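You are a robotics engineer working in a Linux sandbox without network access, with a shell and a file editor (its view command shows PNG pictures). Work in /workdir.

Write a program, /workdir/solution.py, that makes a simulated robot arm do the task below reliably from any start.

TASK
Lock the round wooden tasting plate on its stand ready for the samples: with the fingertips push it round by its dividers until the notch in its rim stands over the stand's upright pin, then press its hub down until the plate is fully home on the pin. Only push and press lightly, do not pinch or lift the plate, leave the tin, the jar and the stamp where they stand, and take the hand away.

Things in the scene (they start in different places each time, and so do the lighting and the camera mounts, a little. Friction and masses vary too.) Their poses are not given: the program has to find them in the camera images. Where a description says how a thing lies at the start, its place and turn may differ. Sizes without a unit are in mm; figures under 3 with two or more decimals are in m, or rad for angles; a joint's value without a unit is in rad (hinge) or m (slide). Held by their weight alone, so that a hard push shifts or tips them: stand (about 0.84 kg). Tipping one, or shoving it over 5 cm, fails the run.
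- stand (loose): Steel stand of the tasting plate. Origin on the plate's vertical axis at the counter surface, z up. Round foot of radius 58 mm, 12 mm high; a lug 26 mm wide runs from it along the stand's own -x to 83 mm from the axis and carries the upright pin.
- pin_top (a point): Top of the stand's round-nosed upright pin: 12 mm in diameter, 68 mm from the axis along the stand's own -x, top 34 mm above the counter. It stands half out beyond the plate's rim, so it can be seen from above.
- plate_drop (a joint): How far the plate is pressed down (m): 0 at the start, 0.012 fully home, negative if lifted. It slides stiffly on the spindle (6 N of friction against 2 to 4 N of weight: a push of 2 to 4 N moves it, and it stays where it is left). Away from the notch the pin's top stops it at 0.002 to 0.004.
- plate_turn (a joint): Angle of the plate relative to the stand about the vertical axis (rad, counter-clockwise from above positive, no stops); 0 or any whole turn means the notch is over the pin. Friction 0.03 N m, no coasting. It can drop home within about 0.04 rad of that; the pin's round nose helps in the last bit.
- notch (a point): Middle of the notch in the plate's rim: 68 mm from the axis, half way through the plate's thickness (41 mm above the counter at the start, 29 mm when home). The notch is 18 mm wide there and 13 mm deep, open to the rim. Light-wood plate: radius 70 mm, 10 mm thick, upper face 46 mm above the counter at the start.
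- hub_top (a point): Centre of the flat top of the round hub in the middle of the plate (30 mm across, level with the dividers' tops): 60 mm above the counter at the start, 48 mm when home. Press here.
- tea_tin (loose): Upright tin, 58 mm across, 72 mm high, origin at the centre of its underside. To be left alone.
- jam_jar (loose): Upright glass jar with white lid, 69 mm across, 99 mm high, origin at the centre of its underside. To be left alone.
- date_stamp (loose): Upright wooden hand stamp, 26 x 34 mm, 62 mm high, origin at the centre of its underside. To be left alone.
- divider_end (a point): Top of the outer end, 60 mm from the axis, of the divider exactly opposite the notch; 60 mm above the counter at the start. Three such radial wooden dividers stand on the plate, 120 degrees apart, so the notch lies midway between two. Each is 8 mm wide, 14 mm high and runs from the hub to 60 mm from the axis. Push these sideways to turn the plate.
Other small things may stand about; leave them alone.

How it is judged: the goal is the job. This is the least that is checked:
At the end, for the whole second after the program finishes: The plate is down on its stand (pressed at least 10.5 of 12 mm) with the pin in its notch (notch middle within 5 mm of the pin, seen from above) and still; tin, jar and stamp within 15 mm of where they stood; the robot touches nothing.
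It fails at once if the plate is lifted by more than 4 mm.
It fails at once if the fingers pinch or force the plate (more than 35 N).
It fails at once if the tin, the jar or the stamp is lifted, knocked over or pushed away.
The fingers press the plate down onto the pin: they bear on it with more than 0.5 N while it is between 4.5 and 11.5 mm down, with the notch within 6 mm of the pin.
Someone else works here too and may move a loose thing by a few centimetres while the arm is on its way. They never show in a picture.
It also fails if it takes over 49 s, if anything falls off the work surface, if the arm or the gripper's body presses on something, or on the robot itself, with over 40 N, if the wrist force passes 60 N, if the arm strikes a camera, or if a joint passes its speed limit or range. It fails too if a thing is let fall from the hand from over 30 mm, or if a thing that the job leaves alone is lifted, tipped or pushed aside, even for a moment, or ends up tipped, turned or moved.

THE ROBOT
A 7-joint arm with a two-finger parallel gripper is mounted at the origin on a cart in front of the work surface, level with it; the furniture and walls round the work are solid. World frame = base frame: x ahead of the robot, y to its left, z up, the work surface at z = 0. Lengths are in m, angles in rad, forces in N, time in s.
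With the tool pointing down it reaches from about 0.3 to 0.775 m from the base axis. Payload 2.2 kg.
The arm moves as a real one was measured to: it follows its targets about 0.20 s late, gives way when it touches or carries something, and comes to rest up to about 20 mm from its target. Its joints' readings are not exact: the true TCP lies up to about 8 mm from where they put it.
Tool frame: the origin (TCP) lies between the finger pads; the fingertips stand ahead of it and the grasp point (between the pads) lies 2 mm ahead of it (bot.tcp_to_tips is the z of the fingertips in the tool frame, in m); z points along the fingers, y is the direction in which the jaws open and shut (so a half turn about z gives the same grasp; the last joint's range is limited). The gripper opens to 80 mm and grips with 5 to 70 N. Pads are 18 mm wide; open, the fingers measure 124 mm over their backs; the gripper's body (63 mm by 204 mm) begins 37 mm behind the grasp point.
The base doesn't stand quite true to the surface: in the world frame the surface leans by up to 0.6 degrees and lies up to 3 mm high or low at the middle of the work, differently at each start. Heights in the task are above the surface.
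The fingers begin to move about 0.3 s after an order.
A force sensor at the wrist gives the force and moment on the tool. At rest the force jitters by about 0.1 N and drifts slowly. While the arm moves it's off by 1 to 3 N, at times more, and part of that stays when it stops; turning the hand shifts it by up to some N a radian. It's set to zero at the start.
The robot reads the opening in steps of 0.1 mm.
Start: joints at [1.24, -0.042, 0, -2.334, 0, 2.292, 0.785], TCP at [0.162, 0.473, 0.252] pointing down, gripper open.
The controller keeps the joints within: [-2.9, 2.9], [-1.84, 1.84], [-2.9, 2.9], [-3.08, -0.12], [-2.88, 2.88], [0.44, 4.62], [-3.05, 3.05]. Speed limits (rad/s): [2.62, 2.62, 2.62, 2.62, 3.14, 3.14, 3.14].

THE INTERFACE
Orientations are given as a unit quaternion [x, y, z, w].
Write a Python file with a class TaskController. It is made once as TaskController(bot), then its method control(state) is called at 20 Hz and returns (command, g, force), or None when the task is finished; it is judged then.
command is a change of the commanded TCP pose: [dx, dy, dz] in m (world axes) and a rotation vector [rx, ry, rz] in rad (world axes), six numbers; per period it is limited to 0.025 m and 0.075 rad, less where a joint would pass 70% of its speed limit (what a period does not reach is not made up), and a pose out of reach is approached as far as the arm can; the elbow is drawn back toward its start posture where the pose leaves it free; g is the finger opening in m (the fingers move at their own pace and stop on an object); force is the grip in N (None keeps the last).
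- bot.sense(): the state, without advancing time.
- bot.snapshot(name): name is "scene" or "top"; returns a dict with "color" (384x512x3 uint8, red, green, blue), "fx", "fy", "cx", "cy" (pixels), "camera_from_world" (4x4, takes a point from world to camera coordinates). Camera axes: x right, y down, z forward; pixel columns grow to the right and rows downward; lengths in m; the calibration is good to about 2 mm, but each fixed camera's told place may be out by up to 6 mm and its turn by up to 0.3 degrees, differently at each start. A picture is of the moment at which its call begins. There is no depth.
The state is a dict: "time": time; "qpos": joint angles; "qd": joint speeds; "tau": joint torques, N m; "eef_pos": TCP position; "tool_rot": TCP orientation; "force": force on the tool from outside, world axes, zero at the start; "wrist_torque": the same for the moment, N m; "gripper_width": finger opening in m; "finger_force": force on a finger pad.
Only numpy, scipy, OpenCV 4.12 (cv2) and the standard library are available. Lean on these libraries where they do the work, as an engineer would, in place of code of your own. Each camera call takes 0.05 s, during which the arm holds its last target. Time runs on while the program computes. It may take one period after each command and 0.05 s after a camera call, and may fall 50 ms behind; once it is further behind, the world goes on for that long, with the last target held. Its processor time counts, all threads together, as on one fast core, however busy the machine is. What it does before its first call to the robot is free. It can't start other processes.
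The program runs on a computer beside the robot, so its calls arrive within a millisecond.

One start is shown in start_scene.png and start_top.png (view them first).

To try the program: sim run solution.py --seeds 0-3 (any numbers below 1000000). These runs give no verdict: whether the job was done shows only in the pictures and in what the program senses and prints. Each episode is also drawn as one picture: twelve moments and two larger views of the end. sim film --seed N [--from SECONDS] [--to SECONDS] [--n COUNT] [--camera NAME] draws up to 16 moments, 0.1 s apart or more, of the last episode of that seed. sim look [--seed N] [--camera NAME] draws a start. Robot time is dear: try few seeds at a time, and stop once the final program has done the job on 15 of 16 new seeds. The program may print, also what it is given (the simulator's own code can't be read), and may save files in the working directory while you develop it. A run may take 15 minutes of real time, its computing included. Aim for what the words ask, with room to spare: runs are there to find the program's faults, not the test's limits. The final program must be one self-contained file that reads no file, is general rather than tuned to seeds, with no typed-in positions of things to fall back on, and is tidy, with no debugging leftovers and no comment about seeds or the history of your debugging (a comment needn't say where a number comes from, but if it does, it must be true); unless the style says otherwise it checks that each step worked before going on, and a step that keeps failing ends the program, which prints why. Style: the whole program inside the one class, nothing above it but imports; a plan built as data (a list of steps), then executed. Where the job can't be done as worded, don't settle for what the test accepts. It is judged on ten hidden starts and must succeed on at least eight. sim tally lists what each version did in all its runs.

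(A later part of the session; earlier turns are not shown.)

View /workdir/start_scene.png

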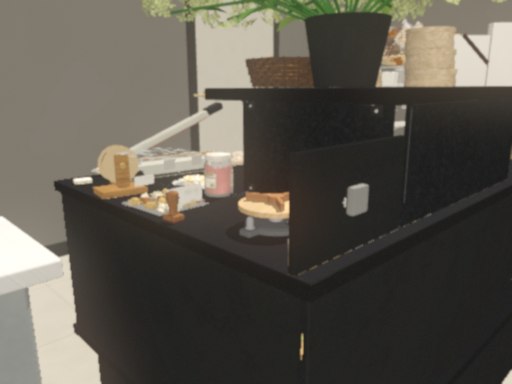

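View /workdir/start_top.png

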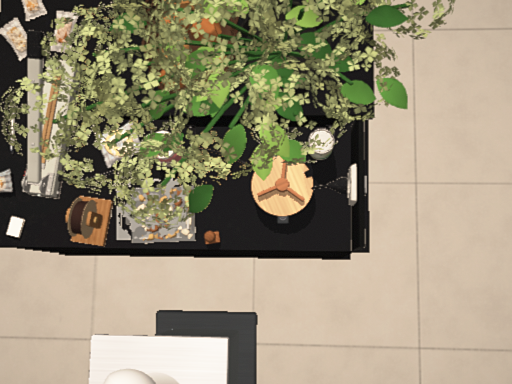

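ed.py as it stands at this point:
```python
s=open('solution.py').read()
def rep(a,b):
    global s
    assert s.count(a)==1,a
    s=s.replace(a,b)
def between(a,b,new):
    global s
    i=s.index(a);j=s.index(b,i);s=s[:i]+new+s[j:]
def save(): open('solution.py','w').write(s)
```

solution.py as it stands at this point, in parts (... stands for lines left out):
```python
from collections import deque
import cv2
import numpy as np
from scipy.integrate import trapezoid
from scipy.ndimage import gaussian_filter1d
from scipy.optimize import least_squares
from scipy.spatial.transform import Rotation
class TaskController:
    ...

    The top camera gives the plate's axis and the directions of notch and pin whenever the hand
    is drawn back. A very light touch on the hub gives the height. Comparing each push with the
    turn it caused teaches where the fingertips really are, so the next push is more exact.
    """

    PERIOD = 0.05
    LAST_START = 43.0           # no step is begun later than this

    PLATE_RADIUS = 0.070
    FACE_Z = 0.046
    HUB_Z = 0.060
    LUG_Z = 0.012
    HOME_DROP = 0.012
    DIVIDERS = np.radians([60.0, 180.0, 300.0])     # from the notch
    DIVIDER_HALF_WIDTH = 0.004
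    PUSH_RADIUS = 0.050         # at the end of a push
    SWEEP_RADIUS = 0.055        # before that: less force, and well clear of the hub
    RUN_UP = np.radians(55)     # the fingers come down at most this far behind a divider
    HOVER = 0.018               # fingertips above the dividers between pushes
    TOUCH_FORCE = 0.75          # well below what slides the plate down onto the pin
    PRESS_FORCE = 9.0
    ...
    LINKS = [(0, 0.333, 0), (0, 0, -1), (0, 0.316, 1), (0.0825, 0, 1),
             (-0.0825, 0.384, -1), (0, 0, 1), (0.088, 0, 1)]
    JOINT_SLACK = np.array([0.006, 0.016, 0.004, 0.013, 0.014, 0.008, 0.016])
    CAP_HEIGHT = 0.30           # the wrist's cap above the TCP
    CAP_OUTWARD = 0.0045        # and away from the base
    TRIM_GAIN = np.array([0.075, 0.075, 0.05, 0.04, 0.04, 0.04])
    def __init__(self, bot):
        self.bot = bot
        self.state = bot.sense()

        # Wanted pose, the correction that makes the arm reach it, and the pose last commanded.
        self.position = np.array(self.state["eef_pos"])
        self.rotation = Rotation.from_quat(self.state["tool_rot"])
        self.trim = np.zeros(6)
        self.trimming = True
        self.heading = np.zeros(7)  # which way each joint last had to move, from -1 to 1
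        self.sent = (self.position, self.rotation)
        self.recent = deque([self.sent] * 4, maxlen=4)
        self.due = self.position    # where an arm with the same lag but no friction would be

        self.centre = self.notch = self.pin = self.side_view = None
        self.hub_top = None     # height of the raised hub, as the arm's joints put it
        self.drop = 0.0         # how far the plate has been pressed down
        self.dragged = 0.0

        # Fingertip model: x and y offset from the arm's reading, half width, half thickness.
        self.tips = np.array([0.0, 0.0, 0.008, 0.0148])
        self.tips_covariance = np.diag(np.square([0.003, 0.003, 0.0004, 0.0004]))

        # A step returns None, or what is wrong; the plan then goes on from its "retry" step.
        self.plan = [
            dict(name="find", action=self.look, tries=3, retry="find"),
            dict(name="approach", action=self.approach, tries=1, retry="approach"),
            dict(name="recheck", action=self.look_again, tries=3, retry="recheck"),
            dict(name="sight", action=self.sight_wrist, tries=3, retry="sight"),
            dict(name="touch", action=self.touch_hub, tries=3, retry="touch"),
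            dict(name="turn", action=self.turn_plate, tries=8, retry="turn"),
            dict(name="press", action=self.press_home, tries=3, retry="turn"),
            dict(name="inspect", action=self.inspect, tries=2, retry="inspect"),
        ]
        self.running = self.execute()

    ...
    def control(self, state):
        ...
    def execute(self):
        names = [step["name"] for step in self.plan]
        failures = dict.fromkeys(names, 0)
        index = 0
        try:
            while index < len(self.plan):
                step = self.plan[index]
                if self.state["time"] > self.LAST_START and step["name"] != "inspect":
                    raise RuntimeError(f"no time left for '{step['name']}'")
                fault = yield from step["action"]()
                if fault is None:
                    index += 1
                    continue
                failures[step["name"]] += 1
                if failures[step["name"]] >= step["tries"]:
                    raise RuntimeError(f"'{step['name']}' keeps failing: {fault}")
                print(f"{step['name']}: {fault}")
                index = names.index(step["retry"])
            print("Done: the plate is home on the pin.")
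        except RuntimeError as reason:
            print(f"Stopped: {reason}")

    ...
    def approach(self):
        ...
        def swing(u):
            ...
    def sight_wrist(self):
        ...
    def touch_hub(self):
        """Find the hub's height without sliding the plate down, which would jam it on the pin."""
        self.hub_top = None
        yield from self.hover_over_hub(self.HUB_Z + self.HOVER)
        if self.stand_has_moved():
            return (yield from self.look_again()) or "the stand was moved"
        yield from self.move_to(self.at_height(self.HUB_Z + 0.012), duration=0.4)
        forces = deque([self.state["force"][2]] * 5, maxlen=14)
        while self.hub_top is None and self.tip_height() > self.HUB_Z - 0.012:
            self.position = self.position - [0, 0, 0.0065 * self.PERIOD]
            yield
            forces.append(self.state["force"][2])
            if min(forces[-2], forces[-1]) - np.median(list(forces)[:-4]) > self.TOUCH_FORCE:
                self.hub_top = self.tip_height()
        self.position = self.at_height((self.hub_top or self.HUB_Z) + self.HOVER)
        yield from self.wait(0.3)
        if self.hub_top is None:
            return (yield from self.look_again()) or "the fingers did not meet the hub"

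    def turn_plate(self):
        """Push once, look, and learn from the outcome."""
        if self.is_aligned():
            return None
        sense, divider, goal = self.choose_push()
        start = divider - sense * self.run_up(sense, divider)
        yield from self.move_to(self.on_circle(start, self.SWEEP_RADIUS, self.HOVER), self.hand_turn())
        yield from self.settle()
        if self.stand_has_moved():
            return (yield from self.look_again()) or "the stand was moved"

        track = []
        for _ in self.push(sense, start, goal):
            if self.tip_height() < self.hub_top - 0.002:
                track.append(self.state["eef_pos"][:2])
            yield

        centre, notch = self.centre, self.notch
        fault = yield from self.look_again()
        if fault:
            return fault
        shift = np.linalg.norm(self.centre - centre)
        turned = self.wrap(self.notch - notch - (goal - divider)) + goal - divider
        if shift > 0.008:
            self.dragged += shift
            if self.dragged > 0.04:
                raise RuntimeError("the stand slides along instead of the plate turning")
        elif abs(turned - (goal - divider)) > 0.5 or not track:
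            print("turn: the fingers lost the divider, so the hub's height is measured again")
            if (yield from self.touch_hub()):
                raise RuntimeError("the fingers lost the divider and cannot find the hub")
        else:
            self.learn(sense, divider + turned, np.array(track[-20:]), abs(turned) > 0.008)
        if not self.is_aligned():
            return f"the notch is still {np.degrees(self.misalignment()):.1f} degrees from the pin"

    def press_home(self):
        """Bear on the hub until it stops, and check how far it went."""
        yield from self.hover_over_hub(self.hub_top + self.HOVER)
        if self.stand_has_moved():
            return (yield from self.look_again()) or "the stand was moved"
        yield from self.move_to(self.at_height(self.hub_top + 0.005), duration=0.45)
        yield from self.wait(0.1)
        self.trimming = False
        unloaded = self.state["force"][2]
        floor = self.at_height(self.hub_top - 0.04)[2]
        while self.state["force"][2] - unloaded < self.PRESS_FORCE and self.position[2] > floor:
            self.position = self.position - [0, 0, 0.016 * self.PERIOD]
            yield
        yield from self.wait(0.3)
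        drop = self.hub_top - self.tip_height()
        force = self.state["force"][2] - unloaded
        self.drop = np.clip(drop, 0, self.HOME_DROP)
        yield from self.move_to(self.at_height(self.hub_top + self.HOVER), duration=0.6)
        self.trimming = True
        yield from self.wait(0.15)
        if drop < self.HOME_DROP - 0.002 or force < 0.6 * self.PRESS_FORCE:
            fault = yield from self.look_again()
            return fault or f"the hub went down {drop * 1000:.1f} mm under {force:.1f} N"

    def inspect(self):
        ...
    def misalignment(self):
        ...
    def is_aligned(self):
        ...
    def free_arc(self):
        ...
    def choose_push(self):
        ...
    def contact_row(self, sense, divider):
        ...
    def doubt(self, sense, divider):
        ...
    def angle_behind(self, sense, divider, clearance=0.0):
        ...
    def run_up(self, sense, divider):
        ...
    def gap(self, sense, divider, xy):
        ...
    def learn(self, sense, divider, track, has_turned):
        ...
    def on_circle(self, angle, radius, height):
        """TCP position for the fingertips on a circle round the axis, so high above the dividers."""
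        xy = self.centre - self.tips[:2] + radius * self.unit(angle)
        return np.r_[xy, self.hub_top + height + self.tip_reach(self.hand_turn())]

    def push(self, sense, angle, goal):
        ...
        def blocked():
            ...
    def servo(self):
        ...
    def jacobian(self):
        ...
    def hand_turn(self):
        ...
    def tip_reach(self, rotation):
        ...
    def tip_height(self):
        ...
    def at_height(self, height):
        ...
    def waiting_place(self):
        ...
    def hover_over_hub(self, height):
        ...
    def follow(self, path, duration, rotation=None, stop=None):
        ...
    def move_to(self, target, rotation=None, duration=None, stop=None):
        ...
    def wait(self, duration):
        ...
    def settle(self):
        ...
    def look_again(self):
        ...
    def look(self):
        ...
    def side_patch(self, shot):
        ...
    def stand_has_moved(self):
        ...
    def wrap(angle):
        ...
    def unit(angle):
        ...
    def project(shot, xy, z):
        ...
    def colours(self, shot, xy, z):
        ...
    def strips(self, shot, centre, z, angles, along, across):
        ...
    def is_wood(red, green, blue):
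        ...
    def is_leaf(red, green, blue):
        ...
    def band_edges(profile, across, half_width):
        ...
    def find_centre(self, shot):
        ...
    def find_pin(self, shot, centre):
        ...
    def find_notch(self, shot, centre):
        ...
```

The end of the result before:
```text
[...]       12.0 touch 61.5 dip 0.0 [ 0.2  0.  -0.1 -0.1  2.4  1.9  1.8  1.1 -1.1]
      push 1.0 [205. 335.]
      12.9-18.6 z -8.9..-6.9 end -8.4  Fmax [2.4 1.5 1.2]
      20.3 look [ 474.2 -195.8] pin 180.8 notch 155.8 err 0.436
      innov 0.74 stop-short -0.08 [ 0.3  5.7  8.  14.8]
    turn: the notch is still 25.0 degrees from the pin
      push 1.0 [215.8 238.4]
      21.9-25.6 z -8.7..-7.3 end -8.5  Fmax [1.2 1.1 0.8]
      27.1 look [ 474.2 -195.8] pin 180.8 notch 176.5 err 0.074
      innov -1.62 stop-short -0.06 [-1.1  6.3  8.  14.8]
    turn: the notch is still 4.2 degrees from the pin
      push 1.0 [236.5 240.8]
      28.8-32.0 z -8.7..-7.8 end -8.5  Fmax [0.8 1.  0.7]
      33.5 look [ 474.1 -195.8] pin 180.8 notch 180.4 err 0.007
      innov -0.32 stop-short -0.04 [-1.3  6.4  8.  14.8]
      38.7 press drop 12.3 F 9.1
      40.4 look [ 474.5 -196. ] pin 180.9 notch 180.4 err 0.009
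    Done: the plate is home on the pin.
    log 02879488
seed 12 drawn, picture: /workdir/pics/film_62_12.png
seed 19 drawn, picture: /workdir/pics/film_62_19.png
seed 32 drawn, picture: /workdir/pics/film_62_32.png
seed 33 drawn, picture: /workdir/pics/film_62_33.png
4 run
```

```bash
cd /workdir; python3 - <<'E'
from ed import *
rep("self.hub_top + height + self.tip_reach(self.hand_turn())","self.hub_top - self.drop + height + self.tip_reach(self.hand_turn())")
rep("self.hub_top - 0.002:","self.hub_top - self.drop - 0.002:")
rep('''        self.hub_top = None
        yield from self.hover''','''        self.hub_top, self.drop = None, 0.0
        yield from self.hover''') if False else None
rep("                self.hub_top = self.tip_height()\n","                self.hub_top = self.tip_height() + self.drop\n")
rep('''            print("Done: the plate is home on the pin.")''','''            print(f"Done: the plate went down {self.drop * 1000:.1f} mm, with its notch "
                  f"{np.degrees(self.misalignment()):.1f} degrees from the pin.")''')
rep('''        drop = self.hub_top - self.tip_height()
''','''        self.drop = max(self.hub_top - self.tip_height(), 0.0)
''')
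rep("        self.drop = np.clip(drop, 0, self.HOME_DROP)\n","")
rep("if drop < self.HOME","if self.drop < self.HOME");rep("down {drop * 1000","down {self.drop * 1000")
rep("LAST_START = 43.0","LAST_START = 42.0")
save()
E
cat solution.py; python3 -m pyflakes solution.py; awk 'length>110' solution.py
```

```text
from collections import deque

import cv2
import numpy as np
from scipy.integrate import trapezoid
from scipy.ndimage import gaussian_filter1d
from scipy.optimize import least_squares
from scipy.spatial.transform import Rotation


class TaskController:
    """Turns the tasting plate's notch over the pin with shut fingers, then presses it home.

    The top camera gives the plate's axis and the directions of notch and pin whenever the hand
    is drawn back. A very light touch on the hub gives the height. Comparing each push with the
    turn it caused teaches where the fingertips really are, so the next push is more exact.
    """

    PERIOD = 0.05
    LAST_START = 42.0           # no step is begun later than this

    PLATE_RADIUS = 0.070
    FACE_Z = 0.046
    HUB_Z = 0.060
    LUG_Z = 0.012
    HOME_DROP = 0.012
    DIVIDERS = np.radians([60.0, 180.0, 300.0])     # from the notch
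    DIVIDER_HALF_WIDTH = 0.004

    PUSH_RADIUS = 0.050         # at the end of a push
    SWEEP_RADIUS = 0.055        # before that: less force, and well clear of the hub
    RUN_UP = np.radians(55)     # the fingers come down at most this far behind a divider
    HOVER = 0.018               # fingertips above the dividers between pushes
    TOUCH_FORCE = 0.75          # well below what slides the plate down onto the pin
    PRESS_FORCE = 9.0

    # The arm's links (offset, length, quarter turns of twist) and how far friction holds each
    # joint back from its target.
    LINKS = [(0, 0.333, 0), (0, 0, -1), (0, 0.316, 1), (0.0825, 0, 1),
             (-0.0825, 0.384, -1), (0, 0, 1), (0.088, 0, 1)]
    JOINT_SLACK = np.array([0.006, 0.016, 0.004, 0.013, 0.014, 0.008, 0.016])
    CAP_HEIGHT = 0.30           # the wrist's cap above the TCP
    CAP_OUTWARD = 0.0045        # and away from the base
    TRIM_GAIN = np.array([0.075, 0.075, 0.05, 0.04, 0.04, 0.04])

    def __init__(self, bot):
        self.bot = bot
        self.state = bot.sense()

        # Wanted pose, the correction that makes the arm reach it, and the pose last commanded.
        self.position = np.array(self.state["eef_pos"])
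        self.rotation = Rotation.from_quat(self.state["tool_rot"])
        self.trim = np.zeros(6)
        self.trimming = True
        self.heading = np.zeros(7)  # which way each joint last had to move, from -1 to 1
        self.sent = (self.position, self.rotation)
        self.recent = deque([self.sent] * 4, maxlen=4)
        self.due = self.position    # where an arm with the same lag but no friction would be

        self.centre = self.notch = self.pin = self.side_view = None
        self.hub_top = None     # height of the raised hub, as the arm's joints put it
        self.drop = 0.0         # how far the plate has been pressed down
        self.dragged = 0.0

        # Fingertip model: x and y offset from the arm's reading, half width, half thickness.
        self.tips = np.array([0.0, 0.0, 0.008, 0.0148])
        self.tips_covariance = np.diag(np.square([0.003, 0.003, 0.0004, 0.0004]))

        # A step returns None, or what is wrong; the plan then goes on from its "retry" step.
        self.plan = [
            dict(name="find", action=self.look, tries=3, retry="find"),
            dict(name="approach", action=self.approach, tries=1, retry="approach"),
            dict(name="recheck", action=self.look_again, tries=3, retry="recheck"),
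            dict(name="sight", action=self.sight_wrist, tries=3, retry="sight"),
            dict(name="touch", action=self.touch_hub, tries=3, retry="touch"),
            dict(name="turn", action=self.turn_plate, tries=8, retry="turn"),
            dict(name="press", action=self.press_home, tries=3, retry="turn"),
            dict(name="inspect", action=self.inspect, tries=2, retry="inspect"),
        ]
        self.running = self.execute()

    # ---------------------------------------------------------------- execution

    def control(self, state):
        self.state = state
        try:
            next(self.running)
        except StopIteration:
            return None
        return self.servo(), 0.0, 20.0

    def execute(self):
        names = [step["name"] for step in self.plan]
        failures = dict.fromkeys(names, 0)
        index = 0
        try:
            while index < len(self.plan):
                step = self.plan[index]
                if self.state["time"] > self.LAST_START and step["name"] != "inspect":
                    raise RuntimeError(f"no time left for '{step['name']}'")
                fault = yield from step["action"]()
                if fault is None:
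                    index += 1
                    continue
                failures[step["name"]] += 1
                if failures[step["name"]] >= step["tries"]:
                    raise RuntimeError(f"'{step['name']}' keeps failing: {fault}")
                print(f"{step['name']}: {fault}")
                index = names.index(step["retry"])
            print(f"Done: the plate went down {self.drop * 1000:.1f} mm, with its notch "
                  f"{np.degrees(self.misalignment()):.1f} degrees from the pin.")
        except RuntimeError as reason:
            print(f"Stopped: {reason}")

    # ---------------------------------------------------------------- steps

    def approach(self):
        """Swing round the base, short of the things on the counter, to the waiting place."""
        start, end = self.position, self.waiting_place()
        radii = [np.hypot(*start[:2]), 0.36, 0.36, np.hypot(*end[:2])]
        bearings = [np.arctan2(start[1], start[0]), np.arctan2(end[1], end[0])]

        def swing(u):
            xy = np.interp(u, [0, 0.5, 0.7, 1], radii) * self.unit(np.interp(u, [0, 1], bearings))
            return np.r_[xy, start[2] + (end[2] - start[2]) * u ** 5]

        yield from self.follow(swing, 3.3, self.hand_turn())
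        yield from self.wait(0.1)
        if np.linalg.norm(self.state["eef_pos"] - end) > 0.05:
            return "the hand did not reach its waiting place"

    def sight_wrist(self):
        """Compare where the top camera sees the wrist's dark round cap with where the arm puts it."""
        shot, tcp = self.bot.snapshot("top"), self.state["eef_pos"]
        cap = tcp - Rotation.from_quat(self.state["tool_rot"]).apply([0, 0, self.CAP_HEIGHT])
        expected = cap[:2] + self.CAP_OUTWARD * tcp[:2] / np.linalg.norm(tcp[:2])
        grid = expected + 0.001 * np.moveaxis(np.mgrid[-65:66, -65:66], 0, -1)
        brightness = np.log(self.colours(shot, grid, cap[2]).mean(0) + 20)
        radius = np.hypot(*np.mgrid[-39:40, -39:40])
        light, dark = (radius > 34) & (radius < 37.5), (radius > 28.5) & (radius < 32)
        match = cv2.matchTemplate(brightness, np.float32(light / light.sum() - dark / dark.sum()), cv2.TM_CCORR)
        yield
        if match.max() < 0.15:
            return "the wrist cannot be seen"
        self.tips[:2] = 0.001 * (np.unravel_index(match.argmax(), match.shape) - np.array(match.shape) // 2)

    def touch_hub(self):
        """Find the hub's height without sliding the plate down, which would jam it on the pin."""
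        self.hub_top = None
        yield from self.hover_over_hub(self.HUB_Z + self.HOVER)
        if self.stand_has_moved():
            return (yield from self.look_again()) or "the stand was moved"
        yield from self.move_to(self.at_height(self.HUB_Z + 0.012), duration=0.4)
        forces = deque([self.state["force"][2]] * 5, maxlen=14)
        while self.hub_top is None and self.tip_height() > self.HUB_Z - 0.012:
            self.position = self.position - [0, 0, 0.0065 * self.PERIOD]
            yield
            forces.append(self.state["force"][2])
            if min(forces[-2], forces[-1]) - np.median(list(forces)[:-4]) > self.TOUCH_FORCE:
                self.hub_top = self.tip_height() + self.drop
        self.position = self.at_height((self.hub_top or self.HUB_Z) + self.HOVER)
        yield from self.wait(0.3)
        if self.hub_top is None:
            return (yield from self.look_again()) or "the fingers did not meet the hub"

    def turn_plate(self):
        """Push once, look, and learn from the outcome."""
        if self.is_aligned():
            return None
        sense, divider, goal = self.choose_push()
        start = divider - sense * self.run_up(sense, divider)
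        yield from self.move_to(self.on_circle(start, self.SWEEP_RADIUS, self.HOVER), self.hand_turn())
        yield from self.settle()
        if self.stand_has_moved():
            return (yield from self.look_again()) or "the stand was moved"

        track = []
        for _ in self.push(sense, start, goal):
            if self.tip_height() < self.hub_top - self.drop - 0.002:
                track.append(self.state["eef_pos"][:2])
            yield

        centre, notch = self.centre, self.notch
        fault = yield from self.look_again()
        if fault:
            return fault
        shift = np.linalg.norm(self.centre - centre)
        turned = self.wrap(self.notch - notch - (goal - divider)) + goal - divider
        if shift > 0.008:
            self.dragged += shift
            if self.dragged > 0.04:
                raise RuntimeError("the stand slides along instead of the plate turning")
        elif abs(turned - (goal - divider)) > 0.5 or not track:
            print("turn: the fingers lost the divider, so the hub's height is measured again")
            if (yield from self.touch_hub()):
                raise RuntimeError("the fingers lost the divider and cannot find the hub")
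        else:
            self.learn(sense, divider + turned, np.array(track[-20:]), abs(turned) > 0.008)
        if not self.is_aligned():
            return f"the notch is still {np.degrees(self.misalignment()):.1f} degrees from the pin"

    def press_home(self):
        """Bear on the hub until it stops, and check how far it went."""
        yield from self.hover_over_hub(self.hub_top + self.HOVER)
        if self.stand_has_moved():
            return (yield from self.look_again()) or "the stand was moved"
        yield from self.move_to(self.at_height(self.hub_top + 0.005), duration=0.45)
        yield from self.wait(0.1)
        self.trimming = False
        unloaded = self.state["force"][2]
        floor = self.at_height(self.hub_top - 0.04)[2]
        while self.state["force"][2] - unloaded < self.PRESS_FORCE and self.position[2] > floor:
            self.position = self.position - [0, 0, 0.016 * self.PERIOD]
            yield
        yield from self.wait(0.3)
        self.drop = max(self.hub_top - self.tip_height(), 0.0)
        force = self.state["force"][2] - unloaded
        yield from self.move_to(self.at_height(self.hub_top + self.HOVER), duration=0.6)
        self.trimming = True
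        yield from self.wait(0.15)
        if self.drop < self.HOME_DROP - 0.002 or force < 0.6 * self.PRESS_FORCE:
            fault = yield from self.look_again()
            return fault or f"the hub went down {self.drop * 1000:.1f} mm under {force:.1f} N"

    def inspect(self):
        """Take the hand away and see that the pin is in the notch."""
        fault = yield from self.look_again()
        if fault is None and abs(self.misalignment()) > 0.07:
            return "the notch is not on the pin"
        return fault

    # ---------------------------------------------------------------- pushing

    def misalignment(self):
        return self.wrap(self.pin - self.notch)

    def is_aligned(self):
        """Keep well inside the plate's play; with no time for another push, rely on the pin's nose."""
        allowed = np.interp(self.state["time"], [26, 32, 33], [0.026, 0.035, 0.07])
        return abs(self.misalignment()) < allowed

    def free_arc(self):
        """The directions from the axis between which the fingers may work.

        Beyond them the hand's body would come near the back wall, the covered tray and the jar
        on the left, or the socket on the right.
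        """
        x, y = self.centre
        back = np.degrees(np.arccos(np.clip((0.528 - x) / self.PUSH_RADIUS, -1, 1)))
        first = max(back, np.interp(y, [-0.30, -0.26, -0.22, -0.20, -0.16], [65, 80, 112, 132, 155]))
        last = min(360 - back, np.interp(y, [-0.30, -0.28, -0.22], [235, 285, 315]))
        lacking = max(160 - (last - first), 0)      # any narrower and no divider may be in reach
        return np.radians([first - lacking / 2, last + lacking / 2])

    def choose_push(self):
        """Sense of the turn, and present and wanted direction of the divider to push."""
        error = self.misalignment()
        sense = np.sign(error)
        arc = self.free_arc()
        middle, half_arc = arc.mean(), np.ptp(arc) / 2
        options = []
        for divider in self.notch + self.DIVIDERS:
            along = sense * self.wrap(divider - middle)
            room = half_arc + np.radians(20) - along
            if along - self.run_up(sense, divider) < -half_arc or room <= 0:
                continue
            turn = min(abs(error), room)
            doubt = self.doubt(sense, divider + sense * turn)
            off_middle = abs(along + turn - np.radians(20))
            options.append((-turn, doubt + 0.0003 * off_middle, divider, doubt))
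        turn, _, divider, doubt = min(options)
        # Stop short by the doubt about the fingertips, so as not to have to push back.
        short = min(max(doubt - 0.001, 0) / self.PUSH_RADIUS, abs(error) / 2)
        return sense, divider, divider + sense * min(-turn, abs(error) - short)

    def contact_row(self, sense, divider):
        """Dotted with the fingertip model: how far the fingers reach past the TCP toward a divider."""
        normal = sense * self.unit(divider + np.pi / 2)
        return np.r_[normal, np.abs(normal @ self.hand_turn().as_matrix()[:2, :2])]

    def doubt(self, sense, divider):
        row = self.contact_row(sense, divider)
        return np.sqrt(row @ self.tips_covariance @ row)

    def angle_behind(self, sense, divider, clearance=0.0):
        """How far round from a divider the fingers' middle is when they clear it by so much."""
        reach = self.contact_row(sense, divider)[2:] @ self.tips[2:] + self.DIVIDER_HALF_WIDTH
        return np.arcsin(min((reach + clearance) / self.PUSH_RADIUS, 1))

    def run_up(self, sense, divider):
        clearance = 0.009 + 2 * self.doubt(sense, divider)
        return min(self.angle_behind(sense, divider, clearance), self.RUN_UP)

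    def gap(self, sense, divider, xy):
        """Distance from the fingers, with the TCP at xy, to a divider in the given direction."""
        row = self.contact_row(sense, divider)
        return (self.centre - xy) @ row[:2] - row @ self.tips - self.DIVIDER_HALF_WIDTH

    def learn(self, sense, divider, track, has_turned):
        """Kalman update: at their furthest the fingers touched the divider where it now stands."""
        row = self.contact_row(sense, divider)
        gap = self.gap(sense, divider, track).min()
        if not has_turned:      # then all that is known is that they fell short
< truncated lines 304-326 >
...(angle, self.SWEEP_RADIUS, -depth), duration=0.7, stop=blocked)
        yield from self.wait(0.15)
        end = goal - sense * self.angle_behind(sense, goal)
        speed, last_gap, radius = 0.0, np.inf, self.SWEEP_RADIUS
        while not blocked():
            left = sense * (end - angle) * self.PUSH_RADIUS
            gap = self.gap(sense, goal, self.state["eef_pos"][:2])
            # The arm runs on for about two periods after it is told to turn back.
            if left < -0.01 or (left < 0.01 and gap < min(2 * (last_gap - gap), 0.001)):
                break
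            last_gap = gap
            speed = min(speed + 0.007, np.clip(2.2 * (left - 0.001), 0.007, 0.048))
            angle += sense * speed * self.PERIOD / self.PUSH_RADIUS
            radius = np.interp(left, [0.007, 0.022], [self.PUSH_RADIUS, self.SWEEP_RADIUS])
            self.position = self.on_circle(angle, radius, -depth)
            yield
        self.position = self.on_circle(angle - sense * 0.22, radius, -depth)
        yield from self.wait(0.2)
        yield from self.move_to(self.on_circle(angle - sense * 0.28, radius, self.HOVER), duration=0.4)
        yield from self.wait(0.15)

    # ---------------------------------------------------------------- motion

    def servo(self):
        """The pose change to command: the wanted pose, plus a trim that takes out the error left
        in slow motion, plus a lead that carries each joint through its friction."""
        last_position, last_rotation = self.recent[-1]
        wanted = np.r_[self.position - last_position, (self.rotation * last_rotation.inv()).as_rotvec()]
        self.recent.append((self.position, self.rotation))
        late_position, late_rotation = self.recent[0]
        self.due = self.due + 0.35 * (late_position - self.due)
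        twist = late_rotation * Rotation.from_quat(self.state["tool_rot"]).inv()
        error = np.r_[self.due - self.state["eef_pos"], twist.as_rotvec()] * self.trimming
        if np.linalg.norm(self.position - self.due) < 0.019:
            self.trim += self.TRIM_GAIN * error
            wanted += 0.45 * self.TRIM_GAIN * error

        jacobian = self.jacobian()
        self.heading = np.clip(self.heading + np.linalg.pinv(jacobian) @ wanted / 0.003, -1, 1)
        correction = self.trim + 0.9 * jacobian @ (self.JOINT_SLACK * self.heading)
        correction[2] += 0.3 * error[2]
        step = self.position + correction[:3] - self.sent[0]
        turn = (Rotation.from_rotvec(correction[3:]) * self.rotation * self.sent[1].inv()).as_rotvec()
        step *= 0.02 / max(np.linalg.norm(step), 0.02)
        turn *= 0.072 / max(np.linalg.norm(turn), 0.072)
        self.sent = (self.sent[0] + step, Rotation.from_rotvec(turn) * self.sent[1])
        return np.r_[step, turn]

    def jacobian(self):
        origin, frame, columns = np.zeros(3), Rotation.identity(), []
        for (offset, length, twist), angle in zip(self.LINKS, self.state["qpos"]):
            origin = origin + frame.apply([offset, 0, 0])
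            frame = frame * Rotation.from_euler("XZ", [twist * np.pi / 2, angle])
            axis = frame.apply([0, 0, 1])
            origin = origin + length * axis
            columns.append(np.r_[np.cross(axis, self.state["eef_pos"] - origin), axis])
        return np.transpose(columns)

    def hand_turn(self):
        """Fingers down, the hand's length pointing ahead between the side panel and the jar.

        The hand is turned so that the wrist's housing faces the robot and not the shelf, and it
        leans back a little, more so near the back wall.
        """
        x, y = self.centre
        yaw = np.interp(y, [-0.30, -0.26, -0.20, -0.17], [3, -10, -10, -2])
        lean = np.interp(x, [0.51, 0.545], [4, 9])
        return (Rotation.from_euler("ZY", [yaw, -lean], degrees=True)
                * Rotation.from_matrix([[0, -1, 0], [-1, 0, 0], [0, 0, -1]]))

    def tip_reach(self, rotation):
        """How far the lowest edge of the shut fingertips is below the TCP."""
        return np.abs(rotation.as_matrix()[2, 1:]) @ [self.tips[3], self.bot.tcp_to_tips]

    def tip_height(self):
        return self.state["eef_pos"][2] - self.tip_reach(self.rotation)

    def at_height(self, height):
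        """The wanted TCP position, raised or lowered to put the fingertips at this height."""
        return np.r_[self.position[:2], height + self.tip_reach(self.rotation)]

    def waiting_place(self):
        """In front of the plate, where the arm hides none of it from the top camera."""
        return np.array([min(self.centre[0] - 0.22, 0.27), -0.34, 0.125])

    def hover_over_hub(self, height):
        # The leaning fingers touch with their near edge, so the TCP goes a little past the axis.
        past = np.interp(self.centre[0], [0.50, 0.53], [0.007, 0.002])
        xy = self.centre - self.tips[:2] + [past, 0]
        yield from self.move_to(np.r_[xy, height + self.tip_reach(self.hand_turn())], self.hand_turn())
        yield from self.settle()

    def follow(self, path, duration, rotation=None, stop=None):
        first = self.rotation
        turn = np.zeros(3) if rotation is None else (rotation * first.inv()).as_rotvec()
        for u in np.linspace(0, 1, round(duration / self.PERIOD) + 1)[1:]:
            if stop and stop():
                return
            u = u * u * (3 - 2 * u)
            self.position = path(u)
            self.rotation = Rotation.from_rotvec(u * turn) * first
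            yield

    def move_to(self, target, rotation=None, duration=None, stop=None):
        start = self.position
        duration = duration or 0.5 + 3.0 * np.linalg.norm(target - start)
        yield from self.follow(lambda u: start + u * (target - start), duration, rotation, stop)

    def wait(self, duration):
        for _ in range(round(duration / self.PERIOD)):
            yield

    def settle(self):
        yield from self.wait(0.25)
        for _ in range(30):
            if np.linalg.norm(self.state["eef_pos"] - self.position) < 0.004:
                return
            yield

    # ---------------------------------------------------------------- vision

    def look_again(self):
        if np.linalg.norm(self.position - self.waiting_place()) > 0.01:
            yield from self.move_to(self.waiting_place(), self.hand_turn())
        yield from self.wait(0.2)
        return (yield from self.look())

    def look(self):
        """Measure the plate's axis, notch and pin, and keep a side view to notice changes by."""
        self.side_view = self.bot.snapshot("scene")
        for _ in range(3):
            shot = self.bot.snapshot("top")
            centre, pin = self.find_centre(shot), None
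            if centre is not None:
                self.centre, pin = centre, self.find_pin(shot, centre)
            if pin is not None:
                self.pin, self.notch = pin, self.find_notch(shot, centre)
                yield
                return None
            yield from self.wait(0.2)
        return "the plate cannot be seen" if centre is None else "the pin cannot be seen"

    def side_patch(self, shot):
        """How wood-coloured a scene camera picture is round the near left of the plate."""
        u, v = self.project(shot, self.centre, self.FACE_Z)
        patch = cv2.getRectSubPix(shot["color"], (96, 56), (round(u) - 22, round(v) + 8))
        _, green, blue = np.moveaxis(patch.astype(np.float32), -1, 0)
        return np.clip((green - blue) / (green + blue + 60), 0.05, 0.10)

    def stand_has_moved(self):
        """Whether the plate's rim has shifted in the side view since the last look."""
        now, before = self.side_patch(self.bot.snapshot("scene")), self.side_patch(self.side_view)
        match = cv2.matchTemplate(now, before[16:-16, 24:-24], cv2.TM_CCOEFF_NORMED)
        _, best, _, (u, v) = cv2.minMaxLoc(match)
        return best < 0.5 or max(abs(u - 24), abs(v - 16)) > 1

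    @staticmethod
    def wrap(angle):
        return (angle + np.pi) % (2 * np.pi) - np.pi

    @staticmethod
    def unit(angle):
        return np.stack([np.cos(angle), np.sin(angle)], -1)

    @staticmethod
    def project(shot, xy, z):
        pose = shot["camera_from_world"]
        seen = xy @ pose[:3, :2].T + z * pose[:3, 2] + pose[:3, 3]
        return (shot["fx"] * seen[..., 0] / seen[..., 2] + shot["cx"],
                shot["fy"] * seen[..., 1] / seen[..., 2] + shot["cy"])

    def colours(self, shot, xy, z):
        """Red, green and blue seen at a 2-D array of points on the level z."""
        u, v = np.float32(self.project(shot, xy, z))
        return np.moveaxis(cv2.remap(np.float32(shot["color"]), u, v, cv2.INTER_LINEAR), -1, 0)

    def strips(self, shot, centre, z, angles, along, across):
        """Colours on a radial rectangle at each angle, indexed [colour, angle, along, across]."""
        out = self.unit(angles)[:, None, None]
        side = self.unit(angles + np.pi / 2)[:, None, None]
        xy = centre + out * along[:, None, None] + side * across[:, None]
        seen = self.colours(shot, xy.reshape(len(angles), -1, 2), z)
        return seen.reshape(3, len(angles), len(along), len(across))

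    @staticmethod
    def is_wood(red, green, blue):
        return (red > 110) & (red > green - 3) & (red - blue > 40)

    @staticmethod
    def is_leaf(red, green, blue):
        return (green > red + 2) & (green > 1.2 * blue + 6)

    @staticmethod
    def band_edges(profile, across, half_width):
        """The two edges of a bright band that lies near the middle of a profile."""
        slope = gaussian_filter1d(profile, 0.0012 / (across[1] - across[0]), order=1)
        edges = []
        for sign in (1, -1):
            weight = np.where(np.abs(across + sign * half_width) < 0.004, sign * slope, 0)
            edges.append(np.average(across, weights=np.maximum(weight - 0.5 * weight.max(), 1e-9)))
        return np.array(edges)

    def find_centre(self, shot):
        """The plate's axis: a wooden disc of the right size, then a circle fitted to its rim."""
        cell = 0.004
        grid = np.moveaxis(np.mgrid[0.25:0.8:cell, -0.55:0.15:cell], 0, -1)
        seen = self.colours(shot, grid, self.FACE_Z)
        evidence = np.where(self.is_leaf(*seen), 0, np.where(self.is_wood(*seen), 1, -1))
        radius = np.hypot(*np.mgrid[-22:23, -22:23]) * cell
        disc, ring = radius < 0.068, (radius > 0.074) & (radius < 0.088)
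        match = cv2.filter2D(np.float32(evidence), -1, disc / disc.sum() - ring / ring.sum())
        centre = grid.reshape(-1, 2)[match.argmax()]

        angles = np.radians(np.arange(0, 360, 2.0))
        rim_z = self.FACE_Z - self.drop - 0.005
        for reach in (0.012, 0.006):
            radii = self.PLATE_RADIUS + np.linspace(-reach, reach, 25)
            seen = self.strips(shot, centre, rim_z, angles, radii, np.zeros(1))[..., 0]
            red = seen[0]
            clean = (self.is_wood(*seen[..., 0]) & (red[:, -1] < 0.5 * red[:, 0])
                     & ~self.is_leaf(*seen).any(1))
            if clean.sum() < 35:
                return None
            red = red[clean]
            filled = np.clip((red - red[:, -1:]) / (red[:, :1] - red[:, -1:]), 0, 1)
            edge = radii[0] + trapezoid(filled, radii)
            rim = centre + edge[:, None] * self.unit(angles[clean])
            fit = least_squares(lambda p: np.linalg.norm(rim - p[:2], axis=1) - p[2],
                                [*centre, self.PLATE_RADIUS], loss="cauchy", f_scale=0.0007)
            centre = fit.x[:2]
        if abs(fit.x[2] - self.PLATE_RADIUS) > 0.003 or (np.abs(fit.fun) < 0.0015).sum() < 35:
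            return None
        return centre

    def find_pin(self, shot, centre):
        """Direction of the pin, from the grey lug that carries it over the dark counter."""
        angles = np.radians(np.arange(0, 360, 1.0))
        across = np.linspace(-0.021, 0.021, 15)
        seen = self.strips(shot, centre, self.LUG_Z, angles, np.array([0.077, 0.080]), across)
        red, green, blue = seen
        grey = np.where(np.maximum(red, green) < 1.25 * blue + 15, blue, 0)
        grey[self.is_leaf(*seen)] = 0
        inside = np.percentile(grey.mean(1)[:, np.abs(across) < 0.011], 25, axis=1)
        beside = np.where(self.is_leaf(*seen), 0.5 * inside[:, None, None], blue).mean(1)
        outside = beside[:, np.abs(across) > 0.016].max(1)
        contrast = gaussian_filter1d((inside - outside) / (inside + 30), 1.0, mode="wrap")
        if contrast.max() < 0.1:
            return None

        pin = angles[[contrast.argmax()]]
        along, across = np.linspace(0.074, 0.081, 8), np.linspace(-0.022, 0.022, 89)
        for _ in range(2):
            seen = self.strips(shot, centre, self.LUG_Z, pin, along, across)[:, 0]
            level = np.median(seen[2][:, np.abs(across) < 0.012])
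            edges = self.band_edges(np.minimum(seen[2], level).mean(0), across, 0.013)
            leafy = self.is_leaf(*seen).mean(0)
            clear = [max(1 - 5 * leafy[np.abs(across - at) < 0.005].mean(), 0.01) for at in (-0.013, 0.013)]
            pin = pin + np.average(edges + [0.0125, -0.0125], weights=clear) / along.mean()
        return pin[0]

    def find_notch(self, shot, centre):
        """Direction of the notch: midway between two dividers, where the rim has a gap."""
        angles = np.radians(np.arange(0, 360, 0.25))
        red, green, blue = self.strips(shot, centre, self.HUB_Z - self.drop - 0.003, angles,
                                       np.linspace(0.024, 0.057, 12), np.linspace(-0.003, 0.003, 3))
        tint = (red - green) / (red + green + 20)
        plain, dark = np.percentile(tint[self.is_wood(red, green, blue)], [50, 95])
        spokes = np.clip((tint - plain) / (dark - plain) - 0.4, 0, 0.6).mean((1, 2))
        spokes = gaussian_filter1d(spokes.reshape(3, -1).sum(0), 6, mode="wrap")
        options = angles[spokes.argmax()] + self.DIVIDERS

        seen = self.strips(shot, centre, self.FACE_Z - self.drop, options,
                           np.linspace(0.061, 0.067, 4), np.linspace(-0.005, 0.005, 7))
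        wood = self.is_wood(*seen)
        openness = 0.5 * (~wood & ~self.is_leaf(*seen)).mean((1, 2)) - wood.mean((1, 2))
        notch = options[[openness.argmax()]]

        # Where the notch's own edges are in plain view, they count as much as the dividers.
        along, across = np.linspace(0.059, 0.066, 8), np.linspace(-0.016, 0.016, 65)
        seen = self.strips(shot, centre, self.FACE_Z - self.drop - 0.003, notch, along, across)[:, 0]
        woodiness = seen[0] - seen[2]
        level = np.median(woodiness[:, np.abs(across) > 0.012])
        edges = self.band_edges(-np.minimum(woodiness, level).mean(0), across, 0.0075)
        if self.is_leaf(*seen).any():
            return notch[0]
        return notch[0] + 0.5 * edges.mean() / along.mean()
        match = cv2.matchTemplate(brightness, np.float32(light / light.sum() - dark / dark.sum()), cv2.TM_CCORR)
```

```bash
cd /workdir; python3 - <<'E'
from ed import *
rep('''        match = cv2.matchTemplate(brightness, np.float32(light / light.sum() - dark / dark.sum()), cv2.TM_CCORR)
''','''        edge = np.float32(light / light.sum() - dark / dark.sum())
        match = cv2.matchTemplate(brightness, edge, cv2.TM_CCORR)
''')
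rep('''        self.hub_top = None     # height of the raised hub, as the arm's joints put it
        self.drop = 0.0         # how far the plate has been pressed down
        self.dragged = 0.0
''','''        self.hub_top = None         # height of the raised hub, as the arm's joints put it
        self.drop = 0.0             # how far the plate has been pressed down
        self.dragged = 0.0          # how far the stand has slid during pushes
''')
save()
E
sim run solution.py --seeds 1000-1007
```

```text
seed 1000: ran (32.95 s)
  peaks (forces smoothed over 0.04 s; joint_speed as a share of its limit): {'wrist_N': 12.54, 'joint_speed': 0.35}; upsets: ['stand was moved 30 mm at 2.2 s']
  printed:
    turn: the notch is still 101.6 degrees from the pin
    Done: the plate went down 12.4 mm, with its notch -0.4 degrees from the pin.
seed 1001: ran (34.05 s)
  peaks (forces smoothed over 0.04 s; joint_speed as a share of its limit): {'wrist_N': 10.47, 'joint_speed': 0.34}; upsets: ['stand was moved 31 mm at 4.6 s']
  printed:
    touch: the stand was moved
    turn: the notch is still -3.3 degrees from the pin
    Done: the plate went down 12.3 mm, with its notch 0.2 degrees from the pin.
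seed 1002: ran (31.7 s)
  peaks (forces smoothed over 0.04 s; joint_speed as a share of its limit): {'wrist_N': 11.56, 'joint_speed': 0.34}
  printed:
    turn: the notch is still -2.6 degrees from the pin
    Done: the plate went down 12.4 mm, with its notch 0.5 degrees from the pin.
seed 1003: ran (30.3 s)
  peaks (forces smoothed over 0.04 s; joint_speed as a share of its limit): {'wrist_N': 10.34, 'joint_speed': 0.34}; upsets: ['stand was moved 34 mm at 2.7 s']
  printed:
    turn: the notch is still 2.1 degrees from the pin
    Done: the plate went down 12.4 mm, with its notch -0.4 degrees from the pin.
seed 1004: ran (30.85 s)
  peaks (forces smoothed over 0.04 s; joint_speed as a share of its limit): {'wrist_N': 6.91, 'joint_speed': 0.35}; upsets: ['stand was moved 32 mm at 2.7 s']
  printed:
    turn: the notch is still 99.1 degrees from the pin
    Done: the plate went down 12.2 mm, with its notch -0.6 degrees from the pin.
seed 1005: ran (30.35 s)
  peaks (forces smoothed over 0.04 s; joint_speed as a share of its limit): {'wrist_N': 10.93, 'joint_speed': 0.35}
  printed:
    turn: the notch is still 4.9 degrees from the pin
    Done: the plate went down 12.4 mm, with its notch 0.1 degrees from the pin.
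seed 1006: ran (40.0 s)
  peaks (forces smoothed over 0.04 s; joint_speed as a share of its limit): {'wrist_N': 11.24, 'joint_speed': 0.35}; upsets: ['stand was moved 27 mm at 4.3 s']
  printed:
    touch: the stand was moved
    turn: the notch is still 62.0 degrees from the pin
    turn: the notch is still 2.4 degrees from the pin
    Done: the plate went down 12.4 mm, with its notch -0.1 degrees from the pin.
seed 1007: ran (38.45 s)
  peaks (forces smoothed over 0.04 s; joint_speed as a share of its limit): {'wrist_N': 12.04, 'joint_speed': 0.34}; upsets: ['stand was moved 19 mm at 2.5 s']
  printed:
    turn: the notch is still -69.5 degrees from the pin
    turn: the notch is still -2.6 degrees from the pin
    Done: the plate went down 12.4 mm, with its notch 0.4 degrees from the pin.
seed 1000 drawn, picture: /workdir/pics/film_70_1000.png
seed 1001 drawn, picture: /workdir/pics/film_70_1001.png
seed 1002 drawn, picture: /workdir/pics/film_70_1002.png
seed 1003 drawn, picture: /workdir/pics/film_70_1003.png
seed 1004 drawn, picture: /workdir/pics/film_70_1004.png
seed 1005 drawn, picture: /workdir/pics/film_70_1005.png
seed 1006 drawn, picture: /workdir/pics/film_70_1006.png
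seed 1007 drawn, picture: /workdir/pics/film_70_1007.png
8 run
```

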